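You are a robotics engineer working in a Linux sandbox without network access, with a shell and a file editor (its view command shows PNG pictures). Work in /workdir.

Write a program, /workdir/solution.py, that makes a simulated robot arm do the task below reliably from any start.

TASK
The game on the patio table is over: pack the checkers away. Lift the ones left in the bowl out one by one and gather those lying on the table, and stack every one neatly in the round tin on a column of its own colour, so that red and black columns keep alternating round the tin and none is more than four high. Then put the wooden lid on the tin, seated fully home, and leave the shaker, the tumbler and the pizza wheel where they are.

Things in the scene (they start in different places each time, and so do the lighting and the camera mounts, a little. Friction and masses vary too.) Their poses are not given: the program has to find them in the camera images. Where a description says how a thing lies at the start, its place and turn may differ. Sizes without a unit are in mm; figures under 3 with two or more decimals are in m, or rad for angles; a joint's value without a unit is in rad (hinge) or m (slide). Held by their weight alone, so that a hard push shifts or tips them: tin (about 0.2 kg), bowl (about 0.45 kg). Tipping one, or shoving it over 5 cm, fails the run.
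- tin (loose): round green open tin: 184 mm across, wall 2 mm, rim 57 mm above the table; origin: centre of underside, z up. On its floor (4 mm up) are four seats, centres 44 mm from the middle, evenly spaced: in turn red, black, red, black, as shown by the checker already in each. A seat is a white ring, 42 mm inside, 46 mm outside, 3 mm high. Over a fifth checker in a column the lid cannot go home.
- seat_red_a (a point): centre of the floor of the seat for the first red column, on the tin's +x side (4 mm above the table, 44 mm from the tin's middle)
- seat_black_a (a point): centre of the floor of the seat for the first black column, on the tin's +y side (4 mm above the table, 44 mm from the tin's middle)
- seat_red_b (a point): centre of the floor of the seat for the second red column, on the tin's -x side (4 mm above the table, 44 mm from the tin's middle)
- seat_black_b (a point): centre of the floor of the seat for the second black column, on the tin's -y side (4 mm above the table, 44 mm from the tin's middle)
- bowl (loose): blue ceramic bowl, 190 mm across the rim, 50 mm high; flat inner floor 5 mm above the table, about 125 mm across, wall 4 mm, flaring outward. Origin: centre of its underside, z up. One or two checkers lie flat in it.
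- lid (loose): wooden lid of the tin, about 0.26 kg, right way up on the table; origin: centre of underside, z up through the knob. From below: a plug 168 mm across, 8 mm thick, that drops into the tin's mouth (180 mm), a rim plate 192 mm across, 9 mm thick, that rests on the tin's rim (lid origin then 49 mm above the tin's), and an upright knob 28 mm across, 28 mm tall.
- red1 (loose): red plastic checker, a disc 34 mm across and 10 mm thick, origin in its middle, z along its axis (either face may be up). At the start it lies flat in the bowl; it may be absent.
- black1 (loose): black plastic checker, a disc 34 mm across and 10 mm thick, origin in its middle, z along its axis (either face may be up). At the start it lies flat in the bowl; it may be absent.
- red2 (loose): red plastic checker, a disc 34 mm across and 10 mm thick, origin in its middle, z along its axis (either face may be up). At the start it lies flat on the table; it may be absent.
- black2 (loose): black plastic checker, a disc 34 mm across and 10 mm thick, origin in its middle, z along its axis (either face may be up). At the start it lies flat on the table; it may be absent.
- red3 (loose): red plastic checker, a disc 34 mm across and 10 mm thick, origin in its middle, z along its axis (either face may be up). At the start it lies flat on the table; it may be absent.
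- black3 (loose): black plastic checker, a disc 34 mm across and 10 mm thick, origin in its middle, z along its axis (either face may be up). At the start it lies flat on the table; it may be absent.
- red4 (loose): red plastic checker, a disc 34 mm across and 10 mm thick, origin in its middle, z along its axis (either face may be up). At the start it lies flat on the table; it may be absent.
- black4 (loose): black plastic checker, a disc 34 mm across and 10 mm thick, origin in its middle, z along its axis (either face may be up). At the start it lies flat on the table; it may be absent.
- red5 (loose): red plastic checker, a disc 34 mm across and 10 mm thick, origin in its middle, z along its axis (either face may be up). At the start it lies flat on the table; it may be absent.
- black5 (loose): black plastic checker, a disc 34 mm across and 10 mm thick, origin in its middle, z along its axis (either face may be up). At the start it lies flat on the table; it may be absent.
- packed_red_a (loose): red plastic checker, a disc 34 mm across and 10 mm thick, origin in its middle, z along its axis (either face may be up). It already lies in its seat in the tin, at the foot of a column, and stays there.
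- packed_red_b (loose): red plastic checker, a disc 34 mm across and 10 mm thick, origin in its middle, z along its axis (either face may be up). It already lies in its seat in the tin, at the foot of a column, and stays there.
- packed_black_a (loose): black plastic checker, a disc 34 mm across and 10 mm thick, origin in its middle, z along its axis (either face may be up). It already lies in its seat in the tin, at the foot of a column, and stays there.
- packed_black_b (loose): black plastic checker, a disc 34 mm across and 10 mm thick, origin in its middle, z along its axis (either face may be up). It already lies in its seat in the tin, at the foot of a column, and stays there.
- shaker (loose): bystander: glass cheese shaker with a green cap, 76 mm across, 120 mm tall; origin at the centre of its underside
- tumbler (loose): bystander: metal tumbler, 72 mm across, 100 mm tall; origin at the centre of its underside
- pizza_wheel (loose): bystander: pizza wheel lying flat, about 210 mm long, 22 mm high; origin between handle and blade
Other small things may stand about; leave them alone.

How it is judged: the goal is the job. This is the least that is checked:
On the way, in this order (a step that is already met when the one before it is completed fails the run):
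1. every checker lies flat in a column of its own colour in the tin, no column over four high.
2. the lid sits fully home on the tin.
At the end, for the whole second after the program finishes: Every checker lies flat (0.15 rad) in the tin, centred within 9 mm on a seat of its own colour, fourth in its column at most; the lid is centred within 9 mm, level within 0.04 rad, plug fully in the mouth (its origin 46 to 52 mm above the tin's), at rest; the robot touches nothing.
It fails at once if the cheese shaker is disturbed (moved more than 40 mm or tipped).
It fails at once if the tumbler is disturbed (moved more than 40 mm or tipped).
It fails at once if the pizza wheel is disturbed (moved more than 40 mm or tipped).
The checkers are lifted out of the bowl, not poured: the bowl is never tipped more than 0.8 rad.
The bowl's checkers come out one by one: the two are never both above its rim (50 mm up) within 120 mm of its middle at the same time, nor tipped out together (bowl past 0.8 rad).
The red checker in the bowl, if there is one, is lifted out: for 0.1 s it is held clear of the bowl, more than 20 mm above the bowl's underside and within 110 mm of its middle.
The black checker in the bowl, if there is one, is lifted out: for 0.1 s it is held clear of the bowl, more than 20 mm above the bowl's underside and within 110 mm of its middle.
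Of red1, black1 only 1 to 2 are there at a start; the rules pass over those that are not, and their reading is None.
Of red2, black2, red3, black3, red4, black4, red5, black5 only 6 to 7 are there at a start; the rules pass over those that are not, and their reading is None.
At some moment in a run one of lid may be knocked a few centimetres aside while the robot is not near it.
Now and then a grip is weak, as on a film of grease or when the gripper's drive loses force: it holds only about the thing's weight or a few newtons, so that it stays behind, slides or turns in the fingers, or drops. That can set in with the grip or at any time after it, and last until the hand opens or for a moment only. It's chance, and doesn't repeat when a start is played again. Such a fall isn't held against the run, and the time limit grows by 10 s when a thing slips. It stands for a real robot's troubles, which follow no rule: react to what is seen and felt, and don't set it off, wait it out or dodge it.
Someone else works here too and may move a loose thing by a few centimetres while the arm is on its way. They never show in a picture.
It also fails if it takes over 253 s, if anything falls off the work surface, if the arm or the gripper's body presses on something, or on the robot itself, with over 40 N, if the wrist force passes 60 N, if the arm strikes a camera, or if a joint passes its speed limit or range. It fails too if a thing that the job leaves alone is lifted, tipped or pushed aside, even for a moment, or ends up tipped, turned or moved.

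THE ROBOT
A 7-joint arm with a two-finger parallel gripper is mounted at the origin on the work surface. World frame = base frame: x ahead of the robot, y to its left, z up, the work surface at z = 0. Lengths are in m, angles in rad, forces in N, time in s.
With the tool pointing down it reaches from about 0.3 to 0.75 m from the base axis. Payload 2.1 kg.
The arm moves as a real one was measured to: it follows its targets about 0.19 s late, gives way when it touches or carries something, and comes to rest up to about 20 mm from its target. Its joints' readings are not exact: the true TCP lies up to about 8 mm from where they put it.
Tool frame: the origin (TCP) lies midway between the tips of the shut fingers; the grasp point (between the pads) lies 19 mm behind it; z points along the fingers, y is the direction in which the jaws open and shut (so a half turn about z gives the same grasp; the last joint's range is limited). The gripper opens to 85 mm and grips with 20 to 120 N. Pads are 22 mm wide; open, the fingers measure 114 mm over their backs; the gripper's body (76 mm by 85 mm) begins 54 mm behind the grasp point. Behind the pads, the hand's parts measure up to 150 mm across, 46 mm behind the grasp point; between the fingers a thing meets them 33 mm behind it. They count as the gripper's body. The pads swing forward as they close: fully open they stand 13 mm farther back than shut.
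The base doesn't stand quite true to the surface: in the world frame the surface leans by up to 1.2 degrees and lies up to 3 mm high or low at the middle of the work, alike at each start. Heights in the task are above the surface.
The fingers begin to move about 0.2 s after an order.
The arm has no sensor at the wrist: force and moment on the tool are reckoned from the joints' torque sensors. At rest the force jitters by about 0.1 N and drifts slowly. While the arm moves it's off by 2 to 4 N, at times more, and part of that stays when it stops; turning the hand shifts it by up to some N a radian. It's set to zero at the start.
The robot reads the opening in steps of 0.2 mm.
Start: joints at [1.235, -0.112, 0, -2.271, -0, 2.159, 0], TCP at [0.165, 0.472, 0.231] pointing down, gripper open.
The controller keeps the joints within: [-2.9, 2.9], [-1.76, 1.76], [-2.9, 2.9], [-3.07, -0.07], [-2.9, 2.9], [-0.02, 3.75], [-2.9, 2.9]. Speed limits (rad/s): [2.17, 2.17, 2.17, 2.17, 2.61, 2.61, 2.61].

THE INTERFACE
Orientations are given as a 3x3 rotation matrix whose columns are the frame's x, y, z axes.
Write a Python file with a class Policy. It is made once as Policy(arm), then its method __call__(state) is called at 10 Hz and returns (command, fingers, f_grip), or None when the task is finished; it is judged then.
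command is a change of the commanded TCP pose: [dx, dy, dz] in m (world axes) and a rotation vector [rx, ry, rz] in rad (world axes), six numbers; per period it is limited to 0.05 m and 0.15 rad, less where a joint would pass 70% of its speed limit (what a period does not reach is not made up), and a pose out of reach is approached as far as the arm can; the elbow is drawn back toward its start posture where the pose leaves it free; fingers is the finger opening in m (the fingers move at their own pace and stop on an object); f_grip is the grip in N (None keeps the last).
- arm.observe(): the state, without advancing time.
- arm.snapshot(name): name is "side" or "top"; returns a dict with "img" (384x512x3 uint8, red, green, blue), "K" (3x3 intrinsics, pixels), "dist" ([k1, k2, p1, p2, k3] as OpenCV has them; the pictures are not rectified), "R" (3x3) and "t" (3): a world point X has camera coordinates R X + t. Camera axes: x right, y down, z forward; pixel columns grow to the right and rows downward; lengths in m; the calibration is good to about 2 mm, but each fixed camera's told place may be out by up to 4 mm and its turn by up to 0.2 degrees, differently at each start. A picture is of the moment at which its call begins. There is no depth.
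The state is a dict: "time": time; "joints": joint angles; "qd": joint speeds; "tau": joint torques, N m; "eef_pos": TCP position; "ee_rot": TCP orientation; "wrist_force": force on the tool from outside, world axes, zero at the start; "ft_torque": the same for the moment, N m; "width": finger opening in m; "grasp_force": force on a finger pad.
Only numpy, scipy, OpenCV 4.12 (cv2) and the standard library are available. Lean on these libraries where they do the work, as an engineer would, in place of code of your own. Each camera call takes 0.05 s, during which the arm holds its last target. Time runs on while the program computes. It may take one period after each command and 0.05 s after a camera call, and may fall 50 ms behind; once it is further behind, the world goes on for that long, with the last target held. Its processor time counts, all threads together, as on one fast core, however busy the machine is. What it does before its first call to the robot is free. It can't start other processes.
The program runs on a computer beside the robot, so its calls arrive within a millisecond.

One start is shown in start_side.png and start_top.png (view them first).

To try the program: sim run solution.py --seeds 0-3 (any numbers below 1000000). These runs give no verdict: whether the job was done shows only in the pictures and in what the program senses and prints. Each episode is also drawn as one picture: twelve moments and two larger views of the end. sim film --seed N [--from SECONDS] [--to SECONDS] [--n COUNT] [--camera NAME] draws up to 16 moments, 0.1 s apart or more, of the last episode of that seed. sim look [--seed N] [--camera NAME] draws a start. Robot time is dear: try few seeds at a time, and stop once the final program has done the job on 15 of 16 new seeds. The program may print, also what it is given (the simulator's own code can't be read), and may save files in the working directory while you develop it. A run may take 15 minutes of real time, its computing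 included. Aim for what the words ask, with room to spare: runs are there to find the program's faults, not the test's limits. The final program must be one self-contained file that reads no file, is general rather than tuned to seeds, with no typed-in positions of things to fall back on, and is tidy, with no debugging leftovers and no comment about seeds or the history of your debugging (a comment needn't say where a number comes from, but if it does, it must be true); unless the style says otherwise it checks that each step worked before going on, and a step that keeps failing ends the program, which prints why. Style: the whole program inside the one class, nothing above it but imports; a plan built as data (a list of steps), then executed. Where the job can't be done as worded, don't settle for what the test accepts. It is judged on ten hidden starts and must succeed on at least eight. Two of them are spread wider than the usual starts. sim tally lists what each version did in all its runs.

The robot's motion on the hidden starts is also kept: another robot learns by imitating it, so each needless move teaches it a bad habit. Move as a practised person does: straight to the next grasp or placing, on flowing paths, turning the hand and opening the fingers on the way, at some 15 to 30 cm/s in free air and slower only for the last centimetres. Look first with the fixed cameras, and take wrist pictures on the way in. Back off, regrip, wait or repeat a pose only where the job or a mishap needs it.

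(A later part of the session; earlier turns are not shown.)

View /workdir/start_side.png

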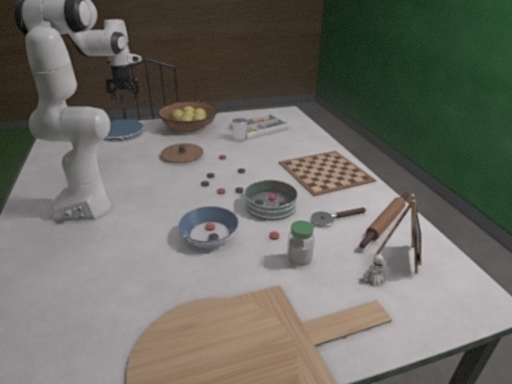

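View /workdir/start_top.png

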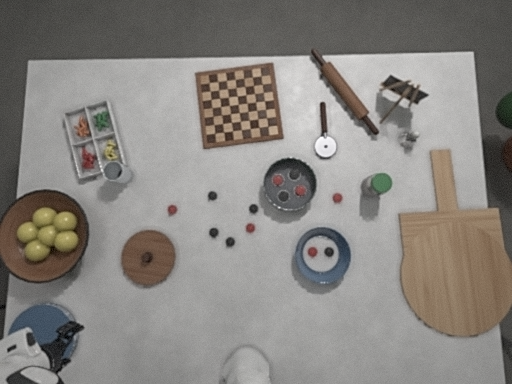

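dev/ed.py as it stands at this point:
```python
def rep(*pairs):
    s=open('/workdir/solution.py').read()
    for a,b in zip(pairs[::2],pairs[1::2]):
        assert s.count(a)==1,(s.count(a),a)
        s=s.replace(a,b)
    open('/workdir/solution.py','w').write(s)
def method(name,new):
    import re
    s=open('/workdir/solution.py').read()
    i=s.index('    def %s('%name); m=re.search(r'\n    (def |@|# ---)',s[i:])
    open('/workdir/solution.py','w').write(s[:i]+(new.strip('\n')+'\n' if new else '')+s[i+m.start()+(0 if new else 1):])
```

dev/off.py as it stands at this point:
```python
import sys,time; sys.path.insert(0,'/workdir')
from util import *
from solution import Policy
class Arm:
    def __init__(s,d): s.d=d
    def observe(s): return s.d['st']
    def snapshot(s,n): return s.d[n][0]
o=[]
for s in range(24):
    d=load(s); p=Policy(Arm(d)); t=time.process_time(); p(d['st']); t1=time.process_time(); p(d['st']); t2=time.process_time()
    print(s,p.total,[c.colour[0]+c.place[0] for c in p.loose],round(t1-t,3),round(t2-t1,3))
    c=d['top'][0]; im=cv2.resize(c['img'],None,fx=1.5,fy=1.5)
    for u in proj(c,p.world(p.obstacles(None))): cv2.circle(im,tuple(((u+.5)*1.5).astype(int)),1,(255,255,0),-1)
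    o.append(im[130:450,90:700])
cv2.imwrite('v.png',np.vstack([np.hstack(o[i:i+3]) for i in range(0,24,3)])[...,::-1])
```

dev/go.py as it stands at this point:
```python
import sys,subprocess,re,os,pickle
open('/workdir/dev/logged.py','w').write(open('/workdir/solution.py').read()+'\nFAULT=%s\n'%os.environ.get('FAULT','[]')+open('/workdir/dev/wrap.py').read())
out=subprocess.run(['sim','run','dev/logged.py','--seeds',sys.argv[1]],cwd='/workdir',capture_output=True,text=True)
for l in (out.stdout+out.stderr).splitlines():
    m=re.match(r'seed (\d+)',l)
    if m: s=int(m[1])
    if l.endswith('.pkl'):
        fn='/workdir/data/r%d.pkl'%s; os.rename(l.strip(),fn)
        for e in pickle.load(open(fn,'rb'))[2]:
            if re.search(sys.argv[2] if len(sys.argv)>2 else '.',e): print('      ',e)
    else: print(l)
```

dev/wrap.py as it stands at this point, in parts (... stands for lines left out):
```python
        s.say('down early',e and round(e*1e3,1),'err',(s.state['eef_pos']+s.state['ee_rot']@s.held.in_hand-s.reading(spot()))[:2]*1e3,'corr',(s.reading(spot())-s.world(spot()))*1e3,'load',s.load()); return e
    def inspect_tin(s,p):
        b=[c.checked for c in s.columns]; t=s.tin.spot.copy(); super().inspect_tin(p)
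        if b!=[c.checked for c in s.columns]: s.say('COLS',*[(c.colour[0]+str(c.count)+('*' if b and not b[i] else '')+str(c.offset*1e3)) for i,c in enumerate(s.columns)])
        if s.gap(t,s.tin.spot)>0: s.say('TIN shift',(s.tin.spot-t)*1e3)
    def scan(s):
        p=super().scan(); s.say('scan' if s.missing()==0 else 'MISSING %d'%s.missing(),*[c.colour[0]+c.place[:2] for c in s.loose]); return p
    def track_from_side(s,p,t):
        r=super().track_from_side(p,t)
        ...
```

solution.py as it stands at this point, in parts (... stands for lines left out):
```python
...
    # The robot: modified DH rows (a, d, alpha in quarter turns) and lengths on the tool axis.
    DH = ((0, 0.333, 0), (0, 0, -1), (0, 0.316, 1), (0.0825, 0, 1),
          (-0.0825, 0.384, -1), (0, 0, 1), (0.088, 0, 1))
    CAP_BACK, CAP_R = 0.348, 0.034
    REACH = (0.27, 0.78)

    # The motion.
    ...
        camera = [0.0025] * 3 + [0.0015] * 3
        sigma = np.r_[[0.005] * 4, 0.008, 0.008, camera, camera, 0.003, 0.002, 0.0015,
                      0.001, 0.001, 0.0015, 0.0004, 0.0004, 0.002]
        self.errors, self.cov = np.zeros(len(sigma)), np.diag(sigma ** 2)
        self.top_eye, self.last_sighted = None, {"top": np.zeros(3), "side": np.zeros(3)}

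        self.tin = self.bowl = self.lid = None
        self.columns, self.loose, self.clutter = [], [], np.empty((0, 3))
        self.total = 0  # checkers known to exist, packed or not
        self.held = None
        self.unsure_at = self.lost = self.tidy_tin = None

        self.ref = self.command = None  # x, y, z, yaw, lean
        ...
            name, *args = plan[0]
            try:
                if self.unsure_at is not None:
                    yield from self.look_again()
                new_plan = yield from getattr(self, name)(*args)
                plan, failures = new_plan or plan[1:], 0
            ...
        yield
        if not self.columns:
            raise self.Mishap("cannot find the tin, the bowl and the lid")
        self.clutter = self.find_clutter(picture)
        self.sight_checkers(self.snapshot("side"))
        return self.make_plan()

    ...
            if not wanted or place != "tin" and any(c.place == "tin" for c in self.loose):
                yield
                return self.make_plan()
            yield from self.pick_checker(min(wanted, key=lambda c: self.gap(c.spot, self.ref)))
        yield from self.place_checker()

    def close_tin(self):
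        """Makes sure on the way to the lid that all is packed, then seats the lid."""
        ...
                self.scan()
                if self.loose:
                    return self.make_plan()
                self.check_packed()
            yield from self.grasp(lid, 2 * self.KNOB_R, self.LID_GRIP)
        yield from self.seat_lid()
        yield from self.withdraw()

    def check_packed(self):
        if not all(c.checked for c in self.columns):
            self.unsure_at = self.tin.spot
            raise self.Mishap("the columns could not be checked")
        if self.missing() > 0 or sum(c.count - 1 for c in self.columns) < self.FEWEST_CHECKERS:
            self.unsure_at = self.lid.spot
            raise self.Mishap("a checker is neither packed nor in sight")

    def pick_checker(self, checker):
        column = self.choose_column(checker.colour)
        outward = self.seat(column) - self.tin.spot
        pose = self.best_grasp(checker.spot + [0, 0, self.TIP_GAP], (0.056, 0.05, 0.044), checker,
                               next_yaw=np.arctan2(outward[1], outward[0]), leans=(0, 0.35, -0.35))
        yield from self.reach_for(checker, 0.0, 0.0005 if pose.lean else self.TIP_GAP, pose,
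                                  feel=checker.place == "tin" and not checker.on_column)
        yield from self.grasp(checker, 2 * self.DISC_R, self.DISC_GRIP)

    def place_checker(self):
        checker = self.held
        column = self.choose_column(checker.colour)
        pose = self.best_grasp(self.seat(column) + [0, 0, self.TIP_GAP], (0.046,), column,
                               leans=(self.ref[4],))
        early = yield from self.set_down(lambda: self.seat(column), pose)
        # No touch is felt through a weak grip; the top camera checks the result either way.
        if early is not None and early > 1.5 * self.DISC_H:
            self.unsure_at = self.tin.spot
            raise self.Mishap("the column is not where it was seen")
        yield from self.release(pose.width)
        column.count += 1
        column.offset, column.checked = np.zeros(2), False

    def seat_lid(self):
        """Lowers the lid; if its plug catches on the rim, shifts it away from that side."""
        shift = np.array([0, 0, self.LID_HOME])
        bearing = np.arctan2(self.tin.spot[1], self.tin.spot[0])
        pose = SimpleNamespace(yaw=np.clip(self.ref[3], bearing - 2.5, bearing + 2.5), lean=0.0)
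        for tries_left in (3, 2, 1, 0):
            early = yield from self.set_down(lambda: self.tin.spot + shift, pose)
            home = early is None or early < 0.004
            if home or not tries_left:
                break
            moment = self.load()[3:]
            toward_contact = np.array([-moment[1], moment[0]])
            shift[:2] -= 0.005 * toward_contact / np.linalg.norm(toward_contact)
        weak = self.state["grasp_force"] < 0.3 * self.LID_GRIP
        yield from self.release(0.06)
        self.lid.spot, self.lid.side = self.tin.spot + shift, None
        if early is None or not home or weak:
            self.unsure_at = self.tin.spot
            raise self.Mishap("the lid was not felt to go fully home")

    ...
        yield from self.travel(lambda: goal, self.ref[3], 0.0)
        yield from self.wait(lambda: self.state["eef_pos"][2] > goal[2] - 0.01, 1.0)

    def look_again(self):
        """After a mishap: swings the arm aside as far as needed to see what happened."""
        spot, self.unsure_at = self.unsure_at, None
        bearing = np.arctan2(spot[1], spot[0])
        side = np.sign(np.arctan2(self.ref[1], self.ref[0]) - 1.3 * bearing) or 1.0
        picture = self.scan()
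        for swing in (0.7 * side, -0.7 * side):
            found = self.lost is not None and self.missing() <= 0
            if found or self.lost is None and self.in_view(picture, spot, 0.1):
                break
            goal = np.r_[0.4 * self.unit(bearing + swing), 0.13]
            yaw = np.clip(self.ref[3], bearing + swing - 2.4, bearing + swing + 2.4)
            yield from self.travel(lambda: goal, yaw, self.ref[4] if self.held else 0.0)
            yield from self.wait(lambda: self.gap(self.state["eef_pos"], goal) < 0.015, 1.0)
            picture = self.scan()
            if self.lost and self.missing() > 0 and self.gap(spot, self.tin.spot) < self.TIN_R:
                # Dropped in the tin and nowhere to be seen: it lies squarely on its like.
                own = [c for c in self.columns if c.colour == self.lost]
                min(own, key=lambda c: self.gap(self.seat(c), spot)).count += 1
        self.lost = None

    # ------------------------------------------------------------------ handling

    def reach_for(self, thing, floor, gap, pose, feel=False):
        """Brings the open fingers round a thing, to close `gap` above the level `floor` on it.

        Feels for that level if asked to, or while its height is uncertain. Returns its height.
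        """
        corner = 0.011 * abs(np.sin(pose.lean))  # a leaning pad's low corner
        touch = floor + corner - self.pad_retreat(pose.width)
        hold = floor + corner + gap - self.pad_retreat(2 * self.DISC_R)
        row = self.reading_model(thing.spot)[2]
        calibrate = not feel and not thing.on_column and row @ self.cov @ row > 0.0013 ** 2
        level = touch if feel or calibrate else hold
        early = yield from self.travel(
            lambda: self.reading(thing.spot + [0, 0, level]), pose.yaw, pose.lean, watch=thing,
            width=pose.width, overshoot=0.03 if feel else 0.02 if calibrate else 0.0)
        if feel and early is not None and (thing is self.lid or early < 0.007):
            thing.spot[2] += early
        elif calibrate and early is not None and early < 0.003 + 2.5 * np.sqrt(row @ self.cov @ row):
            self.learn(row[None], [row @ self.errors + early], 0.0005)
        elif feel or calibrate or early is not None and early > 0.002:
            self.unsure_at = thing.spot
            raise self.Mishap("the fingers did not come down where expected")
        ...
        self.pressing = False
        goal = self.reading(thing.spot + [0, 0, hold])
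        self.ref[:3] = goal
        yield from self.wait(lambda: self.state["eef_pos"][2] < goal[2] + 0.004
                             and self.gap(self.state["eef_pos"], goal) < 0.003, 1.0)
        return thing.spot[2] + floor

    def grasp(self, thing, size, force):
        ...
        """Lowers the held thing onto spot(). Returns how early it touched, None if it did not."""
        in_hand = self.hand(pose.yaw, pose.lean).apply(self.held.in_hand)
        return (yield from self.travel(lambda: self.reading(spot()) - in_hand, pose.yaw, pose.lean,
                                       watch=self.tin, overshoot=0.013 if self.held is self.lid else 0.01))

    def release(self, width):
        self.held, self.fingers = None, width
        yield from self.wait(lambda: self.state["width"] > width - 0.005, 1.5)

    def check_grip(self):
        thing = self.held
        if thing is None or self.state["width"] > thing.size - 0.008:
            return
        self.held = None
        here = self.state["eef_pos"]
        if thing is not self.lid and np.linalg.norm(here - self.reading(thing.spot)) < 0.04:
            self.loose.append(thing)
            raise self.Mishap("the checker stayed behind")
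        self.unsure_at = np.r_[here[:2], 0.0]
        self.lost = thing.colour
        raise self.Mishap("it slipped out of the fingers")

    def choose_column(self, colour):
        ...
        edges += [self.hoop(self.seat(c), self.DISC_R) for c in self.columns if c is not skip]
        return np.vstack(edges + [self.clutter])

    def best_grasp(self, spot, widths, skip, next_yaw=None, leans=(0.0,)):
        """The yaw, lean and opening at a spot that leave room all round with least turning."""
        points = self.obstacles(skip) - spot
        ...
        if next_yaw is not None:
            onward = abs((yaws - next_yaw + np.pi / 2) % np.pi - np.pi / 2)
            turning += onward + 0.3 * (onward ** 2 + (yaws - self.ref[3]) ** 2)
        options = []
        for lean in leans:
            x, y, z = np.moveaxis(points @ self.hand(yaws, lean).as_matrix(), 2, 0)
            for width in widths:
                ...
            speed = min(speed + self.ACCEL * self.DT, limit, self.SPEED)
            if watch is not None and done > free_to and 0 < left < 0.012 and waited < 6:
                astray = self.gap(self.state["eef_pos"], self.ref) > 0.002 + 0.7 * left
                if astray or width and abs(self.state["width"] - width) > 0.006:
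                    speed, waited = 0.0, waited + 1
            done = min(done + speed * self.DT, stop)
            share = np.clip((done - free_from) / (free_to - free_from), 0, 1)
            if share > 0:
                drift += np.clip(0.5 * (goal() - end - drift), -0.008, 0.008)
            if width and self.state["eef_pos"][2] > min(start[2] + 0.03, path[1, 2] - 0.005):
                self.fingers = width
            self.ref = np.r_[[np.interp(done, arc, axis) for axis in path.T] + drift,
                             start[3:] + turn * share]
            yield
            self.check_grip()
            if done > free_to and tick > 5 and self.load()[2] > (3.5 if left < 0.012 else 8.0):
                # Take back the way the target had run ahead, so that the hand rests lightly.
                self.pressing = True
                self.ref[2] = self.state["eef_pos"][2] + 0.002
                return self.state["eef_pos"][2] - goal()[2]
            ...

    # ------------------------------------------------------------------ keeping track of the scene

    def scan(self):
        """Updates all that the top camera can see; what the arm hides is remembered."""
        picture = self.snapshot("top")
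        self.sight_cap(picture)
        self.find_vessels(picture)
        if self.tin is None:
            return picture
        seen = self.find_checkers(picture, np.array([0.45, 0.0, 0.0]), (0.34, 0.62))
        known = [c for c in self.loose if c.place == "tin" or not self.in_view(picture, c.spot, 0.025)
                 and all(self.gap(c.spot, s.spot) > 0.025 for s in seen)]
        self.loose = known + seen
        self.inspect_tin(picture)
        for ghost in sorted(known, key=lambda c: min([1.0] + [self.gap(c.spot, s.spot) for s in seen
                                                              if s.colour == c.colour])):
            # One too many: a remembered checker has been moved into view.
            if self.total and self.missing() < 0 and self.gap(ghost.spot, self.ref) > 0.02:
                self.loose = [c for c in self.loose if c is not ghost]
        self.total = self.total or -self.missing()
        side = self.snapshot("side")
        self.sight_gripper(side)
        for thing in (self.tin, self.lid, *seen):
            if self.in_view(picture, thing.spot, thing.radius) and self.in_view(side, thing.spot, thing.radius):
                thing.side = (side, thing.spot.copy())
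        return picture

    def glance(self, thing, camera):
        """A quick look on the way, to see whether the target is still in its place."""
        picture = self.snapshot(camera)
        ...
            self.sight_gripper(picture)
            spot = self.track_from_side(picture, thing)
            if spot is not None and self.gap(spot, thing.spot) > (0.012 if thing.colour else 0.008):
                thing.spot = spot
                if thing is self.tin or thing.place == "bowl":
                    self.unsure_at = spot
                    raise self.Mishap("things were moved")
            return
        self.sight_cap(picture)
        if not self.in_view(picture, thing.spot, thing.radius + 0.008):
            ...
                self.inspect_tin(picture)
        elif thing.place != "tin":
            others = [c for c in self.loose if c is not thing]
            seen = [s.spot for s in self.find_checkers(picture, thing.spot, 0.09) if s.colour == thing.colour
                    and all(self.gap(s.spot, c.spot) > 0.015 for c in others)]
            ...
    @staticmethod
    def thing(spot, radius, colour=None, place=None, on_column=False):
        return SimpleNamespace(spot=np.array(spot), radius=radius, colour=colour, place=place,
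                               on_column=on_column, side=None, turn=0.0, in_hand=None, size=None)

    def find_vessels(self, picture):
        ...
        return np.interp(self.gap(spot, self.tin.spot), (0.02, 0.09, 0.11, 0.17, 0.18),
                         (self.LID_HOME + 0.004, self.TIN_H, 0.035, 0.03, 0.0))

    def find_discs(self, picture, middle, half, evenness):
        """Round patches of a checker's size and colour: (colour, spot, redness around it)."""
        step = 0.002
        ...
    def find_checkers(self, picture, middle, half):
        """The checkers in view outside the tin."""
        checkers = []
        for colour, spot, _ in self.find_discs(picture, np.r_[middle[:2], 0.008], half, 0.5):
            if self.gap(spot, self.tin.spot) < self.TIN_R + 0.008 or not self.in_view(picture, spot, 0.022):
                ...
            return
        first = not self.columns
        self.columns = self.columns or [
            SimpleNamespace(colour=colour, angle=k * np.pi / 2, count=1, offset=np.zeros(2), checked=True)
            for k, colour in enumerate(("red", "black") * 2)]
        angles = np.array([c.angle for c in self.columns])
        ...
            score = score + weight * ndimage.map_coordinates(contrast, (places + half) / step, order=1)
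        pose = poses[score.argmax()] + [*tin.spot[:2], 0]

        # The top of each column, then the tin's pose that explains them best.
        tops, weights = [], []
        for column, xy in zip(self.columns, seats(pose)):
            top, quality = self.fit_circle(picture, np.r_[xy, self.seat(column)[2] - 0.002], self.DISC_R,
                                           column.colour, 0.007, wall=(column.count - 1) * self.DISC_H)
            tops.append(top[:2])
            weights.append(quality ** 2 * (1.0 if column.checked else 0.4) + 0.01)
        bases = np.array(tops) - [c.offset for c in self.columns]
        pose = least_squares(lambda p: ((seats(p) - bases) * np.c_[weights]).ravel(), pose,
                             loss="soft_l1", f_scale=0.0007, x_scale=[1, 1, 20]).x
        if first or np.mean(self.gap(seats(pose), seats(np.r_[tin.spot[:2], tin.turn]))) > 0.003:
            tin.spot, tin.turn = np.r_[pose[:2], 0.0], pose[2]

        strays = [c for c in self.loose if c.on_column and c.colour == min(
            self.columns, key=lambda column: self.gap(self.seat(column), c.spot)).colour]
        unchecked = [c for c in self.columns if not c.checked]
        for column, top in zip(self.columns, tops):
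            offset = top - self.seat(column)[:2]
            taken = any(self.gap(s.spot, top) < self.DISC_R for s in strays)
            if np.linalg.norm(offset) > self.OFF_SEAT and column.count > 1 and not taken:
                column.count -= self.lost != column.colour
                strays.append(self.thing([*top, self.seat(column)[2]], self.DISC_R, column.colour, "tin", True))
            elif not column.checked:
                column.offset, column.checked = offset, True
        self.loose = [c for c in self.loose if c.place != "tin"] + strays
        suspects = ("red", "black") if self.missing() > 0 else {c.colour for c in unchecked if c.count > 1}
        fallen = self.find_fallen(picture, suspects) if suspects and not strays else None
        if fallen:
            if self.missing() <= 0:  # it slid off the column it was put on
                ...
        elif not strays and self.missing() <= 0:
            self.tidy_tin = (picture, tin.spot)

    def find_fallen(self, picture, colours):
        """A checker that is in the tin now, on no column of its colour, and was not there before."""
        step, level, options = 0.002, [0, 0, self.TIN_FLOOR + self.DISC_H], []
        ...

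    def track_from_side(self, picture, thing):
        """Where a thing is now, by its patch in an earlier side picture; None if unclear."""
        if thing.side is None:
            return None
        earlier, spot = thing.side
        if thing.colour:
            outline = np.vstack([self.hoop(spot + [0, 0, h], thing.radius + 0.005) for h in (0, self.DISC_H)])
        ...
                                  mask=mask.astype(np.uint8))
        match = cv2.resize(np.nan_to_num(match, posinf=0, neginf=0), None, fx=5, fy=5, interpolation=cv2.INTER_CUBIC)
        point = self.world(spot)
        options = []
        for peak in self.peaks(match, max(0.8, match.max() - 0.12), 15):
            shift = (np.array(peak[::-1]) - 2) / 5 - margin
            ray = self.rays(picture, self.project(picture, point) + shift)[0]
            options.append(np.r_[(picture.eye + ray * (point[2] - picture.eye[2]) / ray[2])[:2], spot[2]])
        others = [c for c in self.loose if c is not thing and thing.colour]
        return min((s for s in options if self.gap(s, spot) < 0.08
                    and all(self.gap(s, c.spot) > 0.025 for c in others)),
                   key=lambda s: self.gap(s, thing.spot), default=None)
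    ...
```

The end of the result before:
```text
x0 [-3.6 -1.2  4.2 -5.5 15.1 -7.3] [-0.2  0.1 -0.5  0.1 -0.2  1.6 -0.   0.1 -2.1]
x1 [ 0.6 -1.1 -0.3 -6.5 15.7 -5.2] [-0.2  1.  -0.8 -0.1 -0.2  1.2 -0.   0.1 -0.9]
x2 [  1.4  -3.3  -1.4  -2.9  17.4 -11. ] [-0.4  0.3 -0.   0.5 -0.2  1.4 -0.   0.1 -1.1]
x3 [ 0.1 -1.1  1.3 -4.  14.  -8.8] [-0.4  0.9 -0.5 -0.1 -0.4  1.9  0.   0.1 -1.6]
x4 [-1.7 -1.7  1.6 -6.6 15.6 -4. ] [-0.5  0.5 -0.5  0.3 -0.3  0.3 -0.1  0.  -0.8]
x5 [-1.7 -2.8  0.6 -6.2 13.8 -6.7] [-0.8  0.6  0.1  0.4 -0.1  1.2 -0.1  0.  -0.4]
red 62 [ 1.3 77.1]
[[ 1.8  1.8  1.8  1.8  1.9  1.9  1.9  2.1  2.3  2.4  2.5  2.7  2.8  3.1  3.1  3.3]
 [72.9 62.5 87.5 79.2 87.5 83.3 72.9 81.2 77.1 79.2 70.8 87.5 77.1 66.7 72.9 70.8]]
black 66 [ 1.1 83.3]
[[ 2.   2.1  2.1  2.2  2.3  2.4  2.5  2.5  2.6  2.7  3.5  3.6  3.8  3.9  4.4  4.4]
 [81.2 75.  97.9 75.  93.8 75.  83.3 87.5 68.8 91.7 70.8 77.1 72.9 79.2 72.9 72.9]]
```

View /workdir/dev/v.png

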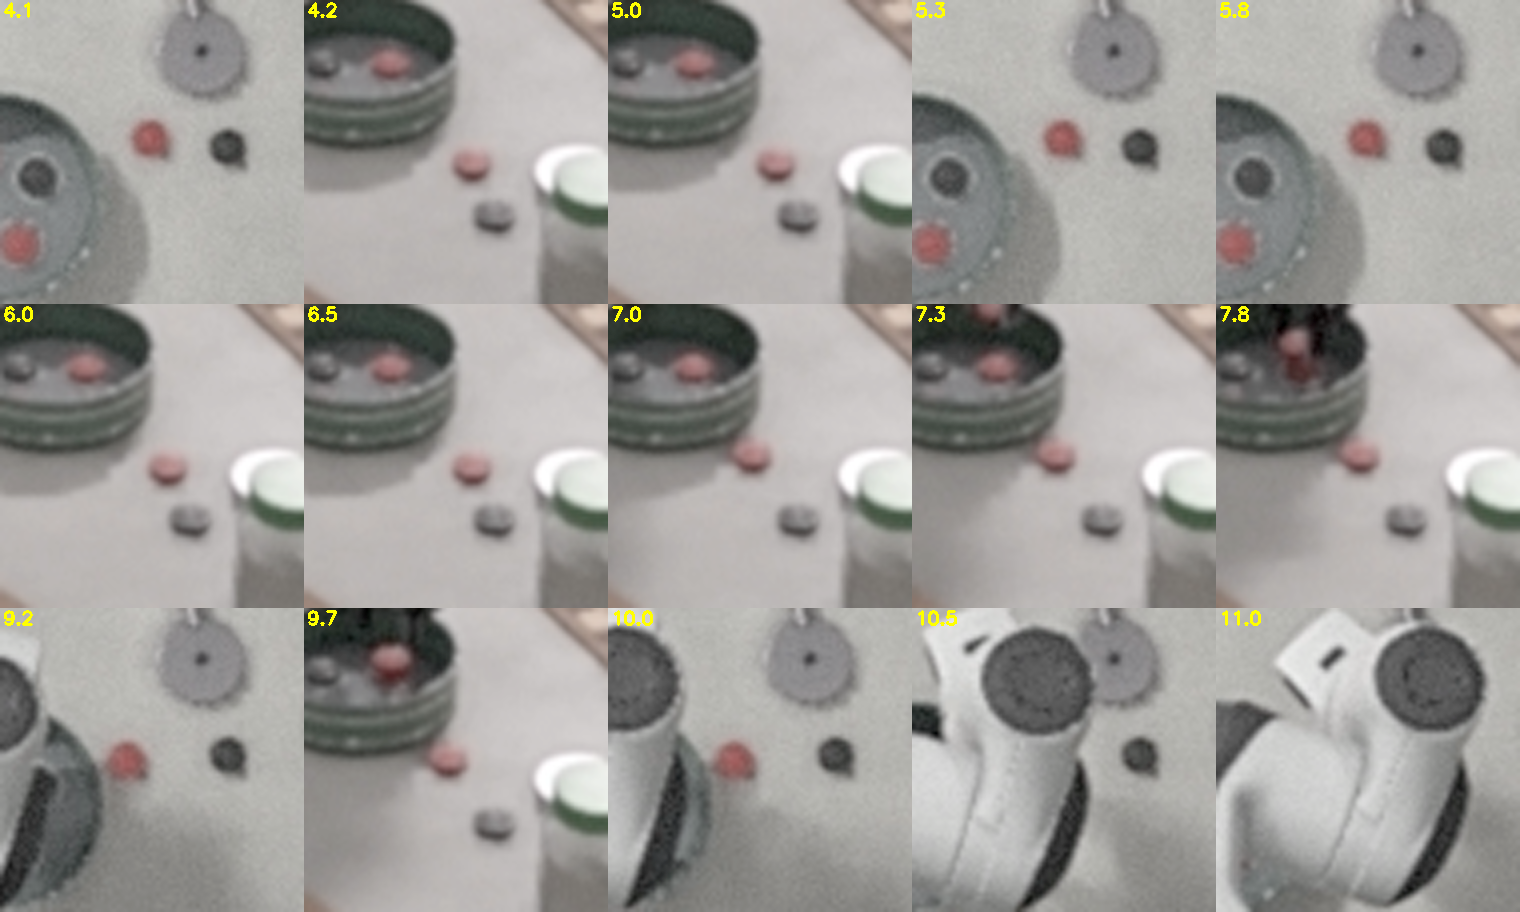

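```bash
cd /workdir/dev; python3 - <<'E'
from ed import *
method('look_again','''
    def look_again(self):
        """After a mishap: finds out where things are, with no more motion than that takes."""
        spot, self.unsure_at = self.unsure_at, None
        for column in self.columns:
            if self.missing(column.colour) > 0 and self.gap(self.seat(column), spot) < 0.012:
                yield from self.feel_column(column)
                if not self.lost():
                    return
        searching = bool(self.lost())
        bearing = np.arctan2(spot[1], spot[0])
        side = np.sign(np.arctan2(self.ref[1], self.ref[0]) - 1.3 * bearing) or 1.0
        for swing, least in ((0.0, 0.3), (0.7 * side, 0.3), (-0.7 * side, 0.12)):
            if swing:
                yield from self.step_aside(np.clip(bearing + swing, -1.2, 1.2))
            picture = self.scan()
            for colour in self.lost():
                self.loose += self.find_fallen(picture, colour, least) or self.find_upright(picture, colour)
            if not self.lost() and (searching or self.in_view(picture, spot, self.TIN_R)):
                return
        for column in self.columns:
            if self.missing(column.colour) > 0 and self.held is None:
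                yield from self.feel_column(column)
        if self.lost():
            self.unsure_at = self.tin.spot
            raise self.Mishap(f"cannot find a {self.lost()[0]} checker")

    def step_aside(self, bearing):
        goal = np.r_[0.4 * self.unit(bearing), 0.12]
        yaw = np.clip(self.ref[3], bearing - 2.4, bearing + 2.4)
        yield from self.travel(lambda: goal, yaw, self.ref[4] if self.held else 0.0)
        yield from self.wait(lambda: self.gap(self.state["eef_pos"], goal) < 0.015, 1.0)

    def feel_column(self, column):
        """Counts a column by touching its top with the shut fingers."""
        pose = self.best_grasp(self.seat(column), (0.0,), column)
        above = self.seat(column) + [0, 0, self.DISC_H]
        early = yield from self.travel(lambda: self.reading(above), pose.yaw, 0.0, watch=self.tin,
                                       width=0.0, overshoot=0.03)
        if early is not None and abs(early - round(early / self.DISC_H) * self.DISC_H) < 0.004 and early < 0.015:
            column.count, column.checked = max(1, column.count + 1 + round(early / self.DISC_H)), False
''')
method('check_packed','''
    def check_packed(self):
        if self.lost() or not all(c.checked for c in self.columns):
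            self.unsure_at = self.tin.spot
            raise self.Mishap("not every checker has been seen in its column")
        if sum(c.count - 1 for c in self.columns) < self.FEWEST_CHECKERS:
            self.unsure_at = self.lid.spot
            raise self.Mishap("too few checkers have been found")
''')
method('pick_checker','''
    def pick_checker(self, checker):
        outward = self.seat(self.choose_column(checker.colour)) - self.tin.spot
        pose = self.best_grasp(checker.spot + [0, 0, self.TIP_GAP], (0.056, 0.05, 0.044), checker,
                               next_yaw=np.arctan2(outward[1], outward[0]), leans=(0, 0.35, -0.35),
                               about=checker.edge_yaw)
        try:
            yield from self.reach_for(checker, 0.0, 0.0005 if pose.lean else self.TIP_GAP, pose,
                                      feel=checker.place == "tin" and not checker.on_column)
            yield from self.grasp(checker, (2 * self.DISC_R, self.DISC_H), self.DISC_GRIP)
        except self.Mishap:
            if self.unsure_at is not None:
                self.forget(checker)
            raise
        self.forget(checker)
''')
method('place_checker','''
    def place_checker(self):
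        column = self.choose_column(self.held.colour)
        pose = self.best_grasp(self.seat(column) + [0, 0, self.TIP_GAP], (0.046,), column,
                               leans=(self.ref[4],))
        early = yield from self.set_down(lambda: self.seat(column), pose)
        weak = self.state["grasp_force"] < 0.3 * self.DISC_GRIP  # then it slides up in the fingers unfelt
        if early is not None and early > 0.018:
            self.unsure_at = self.tin.spot
            raise self.Mishap("something is in the way of the column")
        yield from self.release(pose.width)
        column.checked = False
        if (not weak) if early is None else early > 0.0045:
            self.unsure_at = self.seat(column)
            raise self.Mishap("the checker did not land at the column's height")
        column.count += 1

    def lay_flat(self):
        """Stands a checker held by its faces on a free part of the table and tips it over."""
        spots = np.mgrid[0.36:0.6:0.02, -0.3:0.3:0.02, 0:1].reshape(3, -1).T
        room = self.gap(spots[:, None], self.obstacles(None)).min(axis=1)
        spot = spots[np.argmax(room.clip(0, 0.1) - 0.02 * self.gap(spots, self.ref))]
        pose = self.best_grasp(spot, (0.05,), None)
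        yield from self.set_down(lambda: spot, pose)
        yield from self.release(pose.width)
        jaw = self.state["ee_rot"][:, 1]
        for step in [np.array([0, 0, 0.003])] * 6 + [0.003 * jaw] * 12:
            self.ref[:3] += step
            self.pressing = False
            yield
        self.unsure_at = spot
''')
method('grasp','''
    def grasp(self, thing, sizes, force):
        """Closes on a thing, looking round meanwhile, and notes where it sits in the hand."""
        self.fingers, self.grip = 0.0, force
        yield
        if thing is not self.lid:
            self.scan()
        width = np.inf
        for _ in range(15):
            yield
            width, before = self.state["width"], width
            if width < max(sizes) + 0.003 and (before - width < 0.0005 or self.state["grasp_force"] > force / 2):
                break
        thing.size = next((size for size in sizes if size - 0.005 < width < size + 0.003), None)
        if thing.size is None:
            yield from self.release(max(width, *sizes) + 0.01)
            self.unsure_at = thing.spot
            raise self.Mishap(f"the fingers closed to {1000 * abs(width):.0f} mm")
        thing.in_hand = self.state["ee_rot"].T @ (self.reading(thing.spot) - self.state["eef_pos"]) * [1, 0, 1]
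        self.held = thing
''')
method('check_grip','''
    def check_grip(self):
        thing, here = self.held, self.state["eef_pos"]
        if thing is None or self.state["width"] > thing.size - 0.007:
            return
        self.held = None
        if self.gap(here, self.reading(thing.spot)) < 0.012 and here[2] < thing.spot[2] + 0.055:
            self.loose += [thing] if thing.colour else []
            raise self.Mishap("it stayed behind")
        self.unsure_at = np.r_[2 * here[:2] - self.reading(here)[:2], 0.0]
        raise self.Mishap("it slipped out of the fingers")
''')
method('missing','''
    def missing(self, colour):
        """How many checkers of a colour are neither packed, nor loose at a known spot, nor held."""
        accounted = sum(c.colour == colour for c in self.loose + ([self.held] if self.held else []))
        return self.totals[colour] - accounted - sum(c.count for c in self.columns if c.colour == colour)

    def lost(self):
        return [colour for colour in self.totals if self.missing(colour) > 0]

    def forget(self, checker):
        self.loose = [c for c in self.loose if c is not checker]
''')
method('scan','''
    def scan(self):
        """Updates all that the top camera can see; what the arm hides is remembered."""
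        picture = self.snapshot("top")
        self.sight_cap(picture)
        self.find_vessels(picture)
        if self.tin is None:
            return picture
        seen = self.find_checkers(picture, np.array([0.45, 0.0, 0.0]), (0.34, 0.66))
        remembered = [c for c in self.loose if c.place == "tin" or c.edge_yaw is not None
                      or not self.in_view(picture, c.spot, 0.025)]
        remembered = [c for c in remembered if all(self.gap(c.spot, s.spot) > 0.025 for s in seen)]
        newcomers = [s for s in seen if all(s is not c for c in self.loose)]
        self.loose = remembered + seen
        for new in newcomers:
            twins = [c for c in remembered if c.colour == new.colour and self.gap(c.spot, new.spot) < 0.08]
            if twins and self.missing(new.colour) < 0:  # a remembered checker was moved into view
                self.forget(min(twins, key=lambda c: self.gap(c.spot, new.spot)))
        self.inspect_tin(picture)
        side = self.snapshot("side")
        self.sight_gripper(side)
        for thing in (self.tin, self.lid, *seen):
            if self.in_view(picture, thing.spot, thing.radius) and self.in_view(side, thing.spot, thing.radius):
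                thing.side = (side, thing.spot.copy())
        return picture
''')
method('find_fallen','''
    def find_fallen(self, picture, colour, least):
        """A checker that is in the tin now, on no column of its colour, and was not there before."""
        if not self.in_view(picture, self.tin.spot, self.TIN_R - 0.005):
            return []
        step, level = 0.002, [0, 0, self.TIN_FLOOR + self.DISC_H]
        view, spots = self.rectify(picture, self.tin.spot + level, 0.11, step)
        before, _ = self.rectify(self.tidy_tin[0], self.tidy_tin[1] + level, 0.11, step)
        inside = np.float32(self.gap(spots, self.tin.spot) < self.TIN_R - 0.004)
        core, ring = self.ring(0.0, 0.014, step), self.ring(0.02, 0.026, step)
        now, then = (cv2.filter2D(shade, -1, core)
                     - cv2.filter2D(shade * inside, -1, ring) / (cv2.filter2D(inside, -1, ring) + 1e-4)
                     for shade in (self.shade(view, colour), self.shade(before, colour)))
        contrast = np.minimum(now, now - then) * (1.5 if colour == "red" else 1.0)
        contrast[self.gap(spots, self.tin.spot) > self.TIN_R - self.DISC_R + 0.004] = 0
        for column in self.columns:
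            distance = self.gap(spots, self.seat(column))
            if column.colour == colour:
                contrast[distance < 0.022] = 0
            elif colour == "black" and self.shade(view, "red")[distance < 0.01].mean() < picture.redness + 0.15:
                contrast[distance < 0.012] += 1  # the red column's top is covered
        for peak in self.peaks(contrast, least, 11)[:1]:
            under = [self.seat(c)[2] for c in self.columns if self.gap(self.seat(c), spots[peak]) < 0.018]
            floor = max(under, default=self.TIN_FLOOR)
            top = self.along_ray(picture, spots[peak], floor + 0.008)
            top, _ = self.fit_circle(picture, top, self.DISC_R, colour, 0.005)
            return [self.thing([*top[:2], floor], self.DISC_R, colour, "tin", bool(under))]
        return []

    def find_upright(self, picture, colour):
        """A checker standing on its edge: a short bar of its colour that was not there at first."""
        step, area = 0.002, (np.array([0.45, 0.0, self.DISC_R]), (0.34, 0.66))
        view, spots = self.rectify(picture, *area, step)
        shade = self.shade(view, colour)
        change = shade - self.shade(self.rectify(self.first_picture, *area, step)[0], colour)
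        kernel = self.ring(0.0, 0.006, step, 0.026) - self.ring(0.021, 0.026, step)
        contrast = np.minimum(cv2.filter2D(shade, -1, kernel), cv2.dilate(abs(cv2.filter2D(change, -1, kernel)),
                                                                          np.ones((15, 15))))
        for peak in self.peaks(contrast, 0.15 if colour == "red" else 0.45, 21):
            spot = spots[peak]
            if not self.reachable(spot) or not self.in_view(picture, spot, 0.03) or any(
                    self.gap(spot, t.spot) < t.radius + 0.006 for t in (self.tin, self.lid, *self.loose)):
                continue
            near = self.gap(spots, spot) < 0.032
            bar = spots[near & (shade > shade[peak] - 0.45 * contrast[peak])][:, :2]
            spread, axes = np.linalg.eigh(np.cov(bar.T))
            if spread[1] > max(2.0 * spread[0], 0.006 ** 2):
                place, floor = self.support(spot)
                checker = self.thing([*bar.mean(axis=0), floor], self.DISC_R, colour, place)
                checker.edge_yaw = np.arctan2(axes[1, 1], axes[0, 1])
                return [checker]
        return []
''')
method('find_discs','')
method('find_checkers','''
    def support(self, spot):
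        """What a checker outside the tin lies on, and how high that is."""
        if self.gap(spot, self.bowl.spot) < self.BOWL_FLOOR_R + 0.01:
            return "bowl", self.BOWL_FLOOR
        return ("lid", self.LID_H) if self.gap(spot, self.lid.spot) < self.LID_R else ("table", 0.0)

    def find_checkers(self, picture, middle, half):
        """The checkers in view outside the tin: patches that stand out evenly all the way round."""
        step = 0.002
        view, spots = self.rectify(picture, np.r_[middle[:2], 0.008], half, step)
        redness = self.shade(view, "red") - picture.redness
        kernel = self.ring(0.0, 0.013, step, 0.026) - self.ring(0.021, 0.026, step)
        spokes = self.unit(np.arange(24) * np.pi / 12) / step
        knob = self.along_ray(picture, self.lid.spot + [0, 0, self.LID_H + self.KNOB_H / 2], 0.008)
        checkers = []
        for colour, shade, least in (("red", redness, 0.17), ("black", self.shade(view, "black"), 0.25)):
            contrast = cv2.filter2D(shade, -1, kernel)
            for peak in self.peaks(contrast, least, 11):
                spot = spots[peak]
                if (not self.reachable(spot) or self.gap(spot, self.tin.spot) < self.TIN_R + 0.008
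                        or self.gap(spot, knob) < 0.033):
                    continue
                inner, outer, hue = (ndimage.map_coordinates(image, (peak + spokes * r).T, order=1, mode="nearest")
                                     for image, r in ((shade, 0.011), (shade, 0.023), (redness, 0.008)))
                if (np.sort(inner - outer)[5] < 0.5 * contrast[peak] or not self.in_view(picture, spot, 0.022)
                        or (hue.mean() < 0.24 if colour == "red" else not -0.06 < hue.mean() < 0.07)):
                    continue
                place, floor = self.support(spot)
                spot, quality = self.fit_circle(picture, self.along_ray(picture, spot, floor + 0.006),
                                                self.DISC_R - 0.002, colour, 0.006)
                if quality > (0.5 if colour == "red" else 0.7) and all(self.gap(spot, c.spot) > 0.02 for c in checkers):
                    same = [c for c in self.loose if c.colour == colour and self.gap(c.spot, spot) < 0.003]
                    checkers += same[:1] or [self.thing([*spot[:2], floor], self.DISC_R, colour, place)]
        return checkers
''')
s=open('../solution.py').read()
i=s.index("        # The top of each column, then"); j=s.index("    def find_fallen")
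s=s[:i]+'''        # The top of each column, then the tin's pose that explains them best.
        tops, quality = map(np.array, zip(*(
            self.fit_circle(picture, np.r_[xy, self.seat(c)[2] - 0.002], self.DISC_R, c.colour, 0.008,
                            wall=(c.count - 1) * self.DISC_H) for c, xy in zip(self.columns, seats(pose)))))
        weights = (quality ** 2 + 0.01) * [1.0 if c.count == 1 else 0.5 if c.checked else 0.2 for c in self.columns]
        pose = least_squares(lambda p: ((seats(p) - tops[:, :2]) * weights[:, None]).ravel(), pose,
                             loss="soft_l1", f_scale=0.0005, x_scale=[1, 1, 20]).x
        if first or np.sort(self.gap(tops, seats(np.r_[tin.spot[:2], tin.turn])))[1] > 0.003:
            tin.spot, tin.turn, tin.side = np.r_[pose[:2], 0.0], pose[2], None

        for column, top, sure in zip(self.columns, tops, quality > 0.55):
            listed = any(c.place == "tin" and self.gap(c.spot, top) < 0.03 for c in self.loose)
            if self.gap(top, self.seat(column)) > self.OFF_SEAT and sure and not listed:
                if self.missing(column.colour) <= 0:
                    column.count -= 1
                self.loose.append(self.thing([*top[:2], self.seat(column)[2]], self.DISC_R, column.colour, "tin", True))
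            column.checked = True
        if not self.lost() and all(c.place != "tin" for c in self.loose):
            self.tidy_tin = (picture, tin.spot)

'''+s[j:]
open('../solution.py','w').write(s)
rep(', offset=np.zeros(2), checked',', checked',
'self.total = 0  # checkers known to exist, packed or not','self.totals = {"red": 0, "black": 0}  # packed or not',
'self.unsure_at = self.lost = self.tidy_tin = None','self.unsure_at = None  # where to look after a mishap\n        self.first_picture = self.tidy_tin = None',
'''        self.clutter = self.find_clutter(picture)
''','''        self.totals = {colour: -self.missing(colour) for colour in self.totals}
        self.first_picture, self.clutter = picture, self.find_clutter(picture)
''','''        yield from self.place_checker()
''','''        if self.held.size == self.DISC_H:
            yield from self.lay_flat()
            raise self.Mishap("the checker stood on its edge")
        yield from self.place_checker()
''','self.grasp(lid, 2 * self.KNOB_R,','self.grasp(lid, (2 * self.KNOB_R,),',
'turn=0.0, in_hand','turn=0.0, edge_yaw=None, in_hand','leans=(0.0,)):','leans=(0.0,), about=None):',
'''        options = []
        for lean in leans:''','''        if about is not None:
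            turning += 100 * abs(np.sin(yaws - about))
        options = []
        for lean in leans:''',
'''        self.errors, self.cov = np.zeros(len(sigma)), np.diag(sigma ** 2)
''','''        self.errors, self.cov = np.zeros(len(sigma)), np.diag(sigma ** 2)
        self.errors[:6] = self.JOINT_OFFSETS
''','''    CAP_BACK, CAP_R = 0.348, 0.034
''','''    JOINT_OFFSETS = (-0.001, -0.002, 0.001, -0.005, 0.016, -0.007)  # first guess, refined in each run
    CAP_BACK, CAP_R = 0.349, 0.034
''',
'''        yield from self.wait(lambda: self.state["eef_pos"][2] < goal[2] + 0.004
                             and self.gap(self.state["eef_pos"], goal) < 0.003, 1.0)
''','''        yield from self.wait(lambda: self.state["eef_pos"][2] < goal[2] + 0.0025
                             and self.gap(self.state["eef_pos"], goal) < 0.003, 0.8)
        if self.state["eef_pos"][2] > goal[2] + 0.003:
            self.unsure_at = thing.spot
            raise self.Mishap("the fingers are held up")
''',
'''                if astray or width and abs(self.state["width"] - width) > 0.006:
                    speed, waited = 0.0, waited + 1
''','''                if astray:
                    speed, waited = 0.0, waited + 1
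            if width is not None and (done > free_to or self.state["eef_pos"][2] > min(start[2] + 0.03, path[1, 2] - 0.005)):
                self.fingers = width
                if done > free_to and left < 0.035 and waited < 12 and abs(self.state["width"] - width) > 0.015:
                    speed, waited = 0.0, waited + 1
''','''            if width and self.state["eef_pos"][2] > min(start[2] + 0.03, path[1, 2] - 0.005):
                self.fingers = width
''','','''            yield
            self.check_grip()
            if done > free_to and tick > 5 and self.load()[2] > (3.5 if left < 0.012 else 8.0):
''','''            height = self.state["eef_pos"][2]
            yield
            self.check_grip()
            stalled = left < 0 and height - self.state["eef_pos"][2] < 0.0005
            if done > free_to and tick > 5 and self.load()[2] > (1.5 if stalled else 3.5 if left < 0.012 else 8.0):
''','overshoot=0.013 if self.held is self.lid else 0.01','overshoot=0.014',
'''                thing.spot = spot
                if thing is self.tin or thing.place == "bowl":
                    self.unsure_at = spot
                    raise self.Mishap("things were moved")
''','''                thing.spot, thing.side = spot, None
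                if thing is self.tin:
                    self.unsure_at = spot
                    raise self.Mishap("the tin was moved")
''','''        if thing.side is None:
            return None
''','''        if thing.side is None or self.gap(thing.side[1], thing.spot) > 0.005:
            return None
''','self.gap(s, spot) < 0.08','self.gap(s, spot) < 0.06')
s=open('wrap.py').read()
s=s.replace("str(c.offset*1e3)","str((s.fit_circle(p,s.seat(c)-[0,0,.002],.017,c.colour,.008,wall=(c.count-1)*.01)[0]-s.seat(c))[:2]*1e3)").replace("'scan' if s.missing()==0 else 'MISSING %d'%s.missing()","'scan' if not s.clutter.size or s.missing('red')==0==s.missing('black') else 'MISSING %d %d'%(s.missing('red'),s.missing('black'))")
open('wrap.py','w').write(s)
E
sed -i 's/p.total,/sum(p.totals.values()),/' off.py; OPENBLAS_NUM_THREADS=1 python3 off.py | cut -d' ' -f1,2 | tr '\n' ';';time timeout 1500 python3 go.py 2-5 'touch|early (None|-?[3-9])|TIN|SIDE|MISS|close None'
```

```text
0 13;1 12;2 13;3 12;4 12;5 11;6 13;7 13;8 13;9 13;10 12;11 12;12 13;13 12;14 13;15 11;16 11;17 12;18 12;19 13;20 12;21 13;22 12;23 11;seed 2: ran (75.4 s, 0.9 s of it while the program computed)
  peaks (forces smoothed over 0.04 s; joint_speed as a share of its limit): {'wrist_N': 7.3, 'joint_speed': 0.53}; upsets: ['red2 was moved 19 mm at 5.1 s', 'lid knocked at 43.0 s']
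  printed:
    39.1 s, stack red table: it stayed behind
    48.7 s, stack black table: it stayed behind
    Done: columns of [3, 3, 4, 3], lid home.
       0.0 TIN shift [-2.4 -7.4  0. ]
       3.7 touch innov [3.4]
       38.0 touch innov [-1.5]
       39.5 SIDE red [1.2 6.3 0. ]
       49.1 SIDE black [-6.5 -1.2  0. ]
       49.6 SIDE black [-6.8 -2.6  0. ]
       68.8 close None None [-1.   1.4 22.6]
seed 3: ran (63.57 s, 0.62 s of it while the program computed)
  peaks (forces smoothed over 0.04 s; joint_speed as a share of its limit): {'wrist_N': 8.21, 'joint_speed': 0.44}; upsets: ['red2 was moved 25 mm at 6.5 s', 'lid knocked at 35.1 s']
  printed:
    9.0 s, stack red table: the target was moved
    Done: columns of [4, 2, 3, 3], lid home.
       0.0 TIN shift [ 1.2 -0.6  0. ]
       4.0 touch innov [1.7]
       21.4 down early -4.9 err [ 0.4 -0.4] corr [ 6.1 -1.4  4.2] load [ 0.8 -0.7  2.2 -0.  -0.1 -0. ]
       56.6 touch innov [-1.]
       56.6 close None None [ 0.   0.4 11.9]
seed 4: ran (88.13 s, 0.42 s of it while the program computed)
  peaks (forces smoothed over 0.04 s; joint_speed as a share of its limit): {'wrist_N': 5.76, 'joint_speed': 0.48}
  printed:
    65.5 s, close_tin: the lid was not felt to go fully home
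    77.0 s, close_tin: the lid was not felt to go fully home
    Done: columns of [2, 4, 3, 3], lid home.
       0.0 TIN shift [6. 0. 0.]
       4.5 touch innov [1.2]
       18.0 down early -5.1 err [ 0.2 -1.2] corr [ 6.2 -6.1  4.2] load [-0.9  0.   3.7 -0.   0.3  0. ]
       38.4 SIDE red [0.9 5.5 0. ]
       58.0 touch innov [-1.7]
       58.0 close None None [ 0.6  0.8 11.7]
       62.3 down early 5.7 err [-1.2 -1.5] corr [ 6.3 -5.5  3.3] load [-1.1  0.7  4.   0.3  0.3 -0. ]
       63.2 down early 5.5 err [-0.1 -1.5] corr [ 6.2 -5.5  3.3] load [-0.9 -0.8  2.7 -0.3  0.  -0. ]
       64.1 down early 5.9 err [-0.  -0.6] corr [ 6.2 -5.5  3.3] load [-0.5  0.   3.4  0.2  0.3  0.1]
       65.0 down early 5.9 err [0.2 0.2] corr [ 6.2 -5.5  3.4] load [-0.6  1.1  2.6  0.3  0.1 -0.2]
       71.6 close None None [-0.4  0.5 11.9]
       73.7 down early 4.6 err [ 5.  -0.6] corr [ 6.3 -5.3  3.3] load [0.3 0.2 4.2 0.1 0.2 0. ]
       74.5 down early 4.9 err [-0.2 -0.2] corr [ 6.2 -5.4  3.4] load [-1.8 -0.   1.9 -0.2  0.3 -0.1]
       75.7 down early 4.2 err [-1.5  0.9] corr [ 6.2 -5.4  3.4] load [ 0.1  1.   2.3  0.2 -0.1  0. ]
       76.5 down early 5.0 err [ 1.3 -0.7] corr [ 6.2 -5.4  3.4] load [-0.5 -0.4  1.9 -0.2  0.1 -0. ]
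       83.2 close None None [-0.7  0.6 11.9]
       85.3 down early 3.3 err [ 4.2 -0.1] corr [ 6.3 -5.2  3.4] load [-0.1  0.3  2.4  0.2  0.2 -0. ]
seed 5: ran (58.34 s, 0.49 s of it while the program computed)
  peaks (forces smoothed over 0.04 s; joint_speed as a share of its limit): {'wrist_N': 7.63, 'joint_speed': 0.43}; upsets: ['lid knocked at 20.5 s']
  printed:
    Done: columns of [3, 2, 3, 3], lid home.
       0.0 TIN shift [-0.8  2.5  0. ]
       6.3 touch innov [-0.2]
       51.1 touch innov [3.4]
       51.1 close None None [ 0.8 -0.7 12.4]
seed 2 drawn, picture: /workdir/pics/film_43_2.png
seed 3 drawn, picture: /workdir/pics/film_43_3.png
seed 4 drawn, picture: /workdir/pics/film_43_4.png
seed 5 drawn, picture: /workdir/pics/film_43_5.png
4 run

real	3m9.627s
user	0m0.478s
sys	0m0.054s
```

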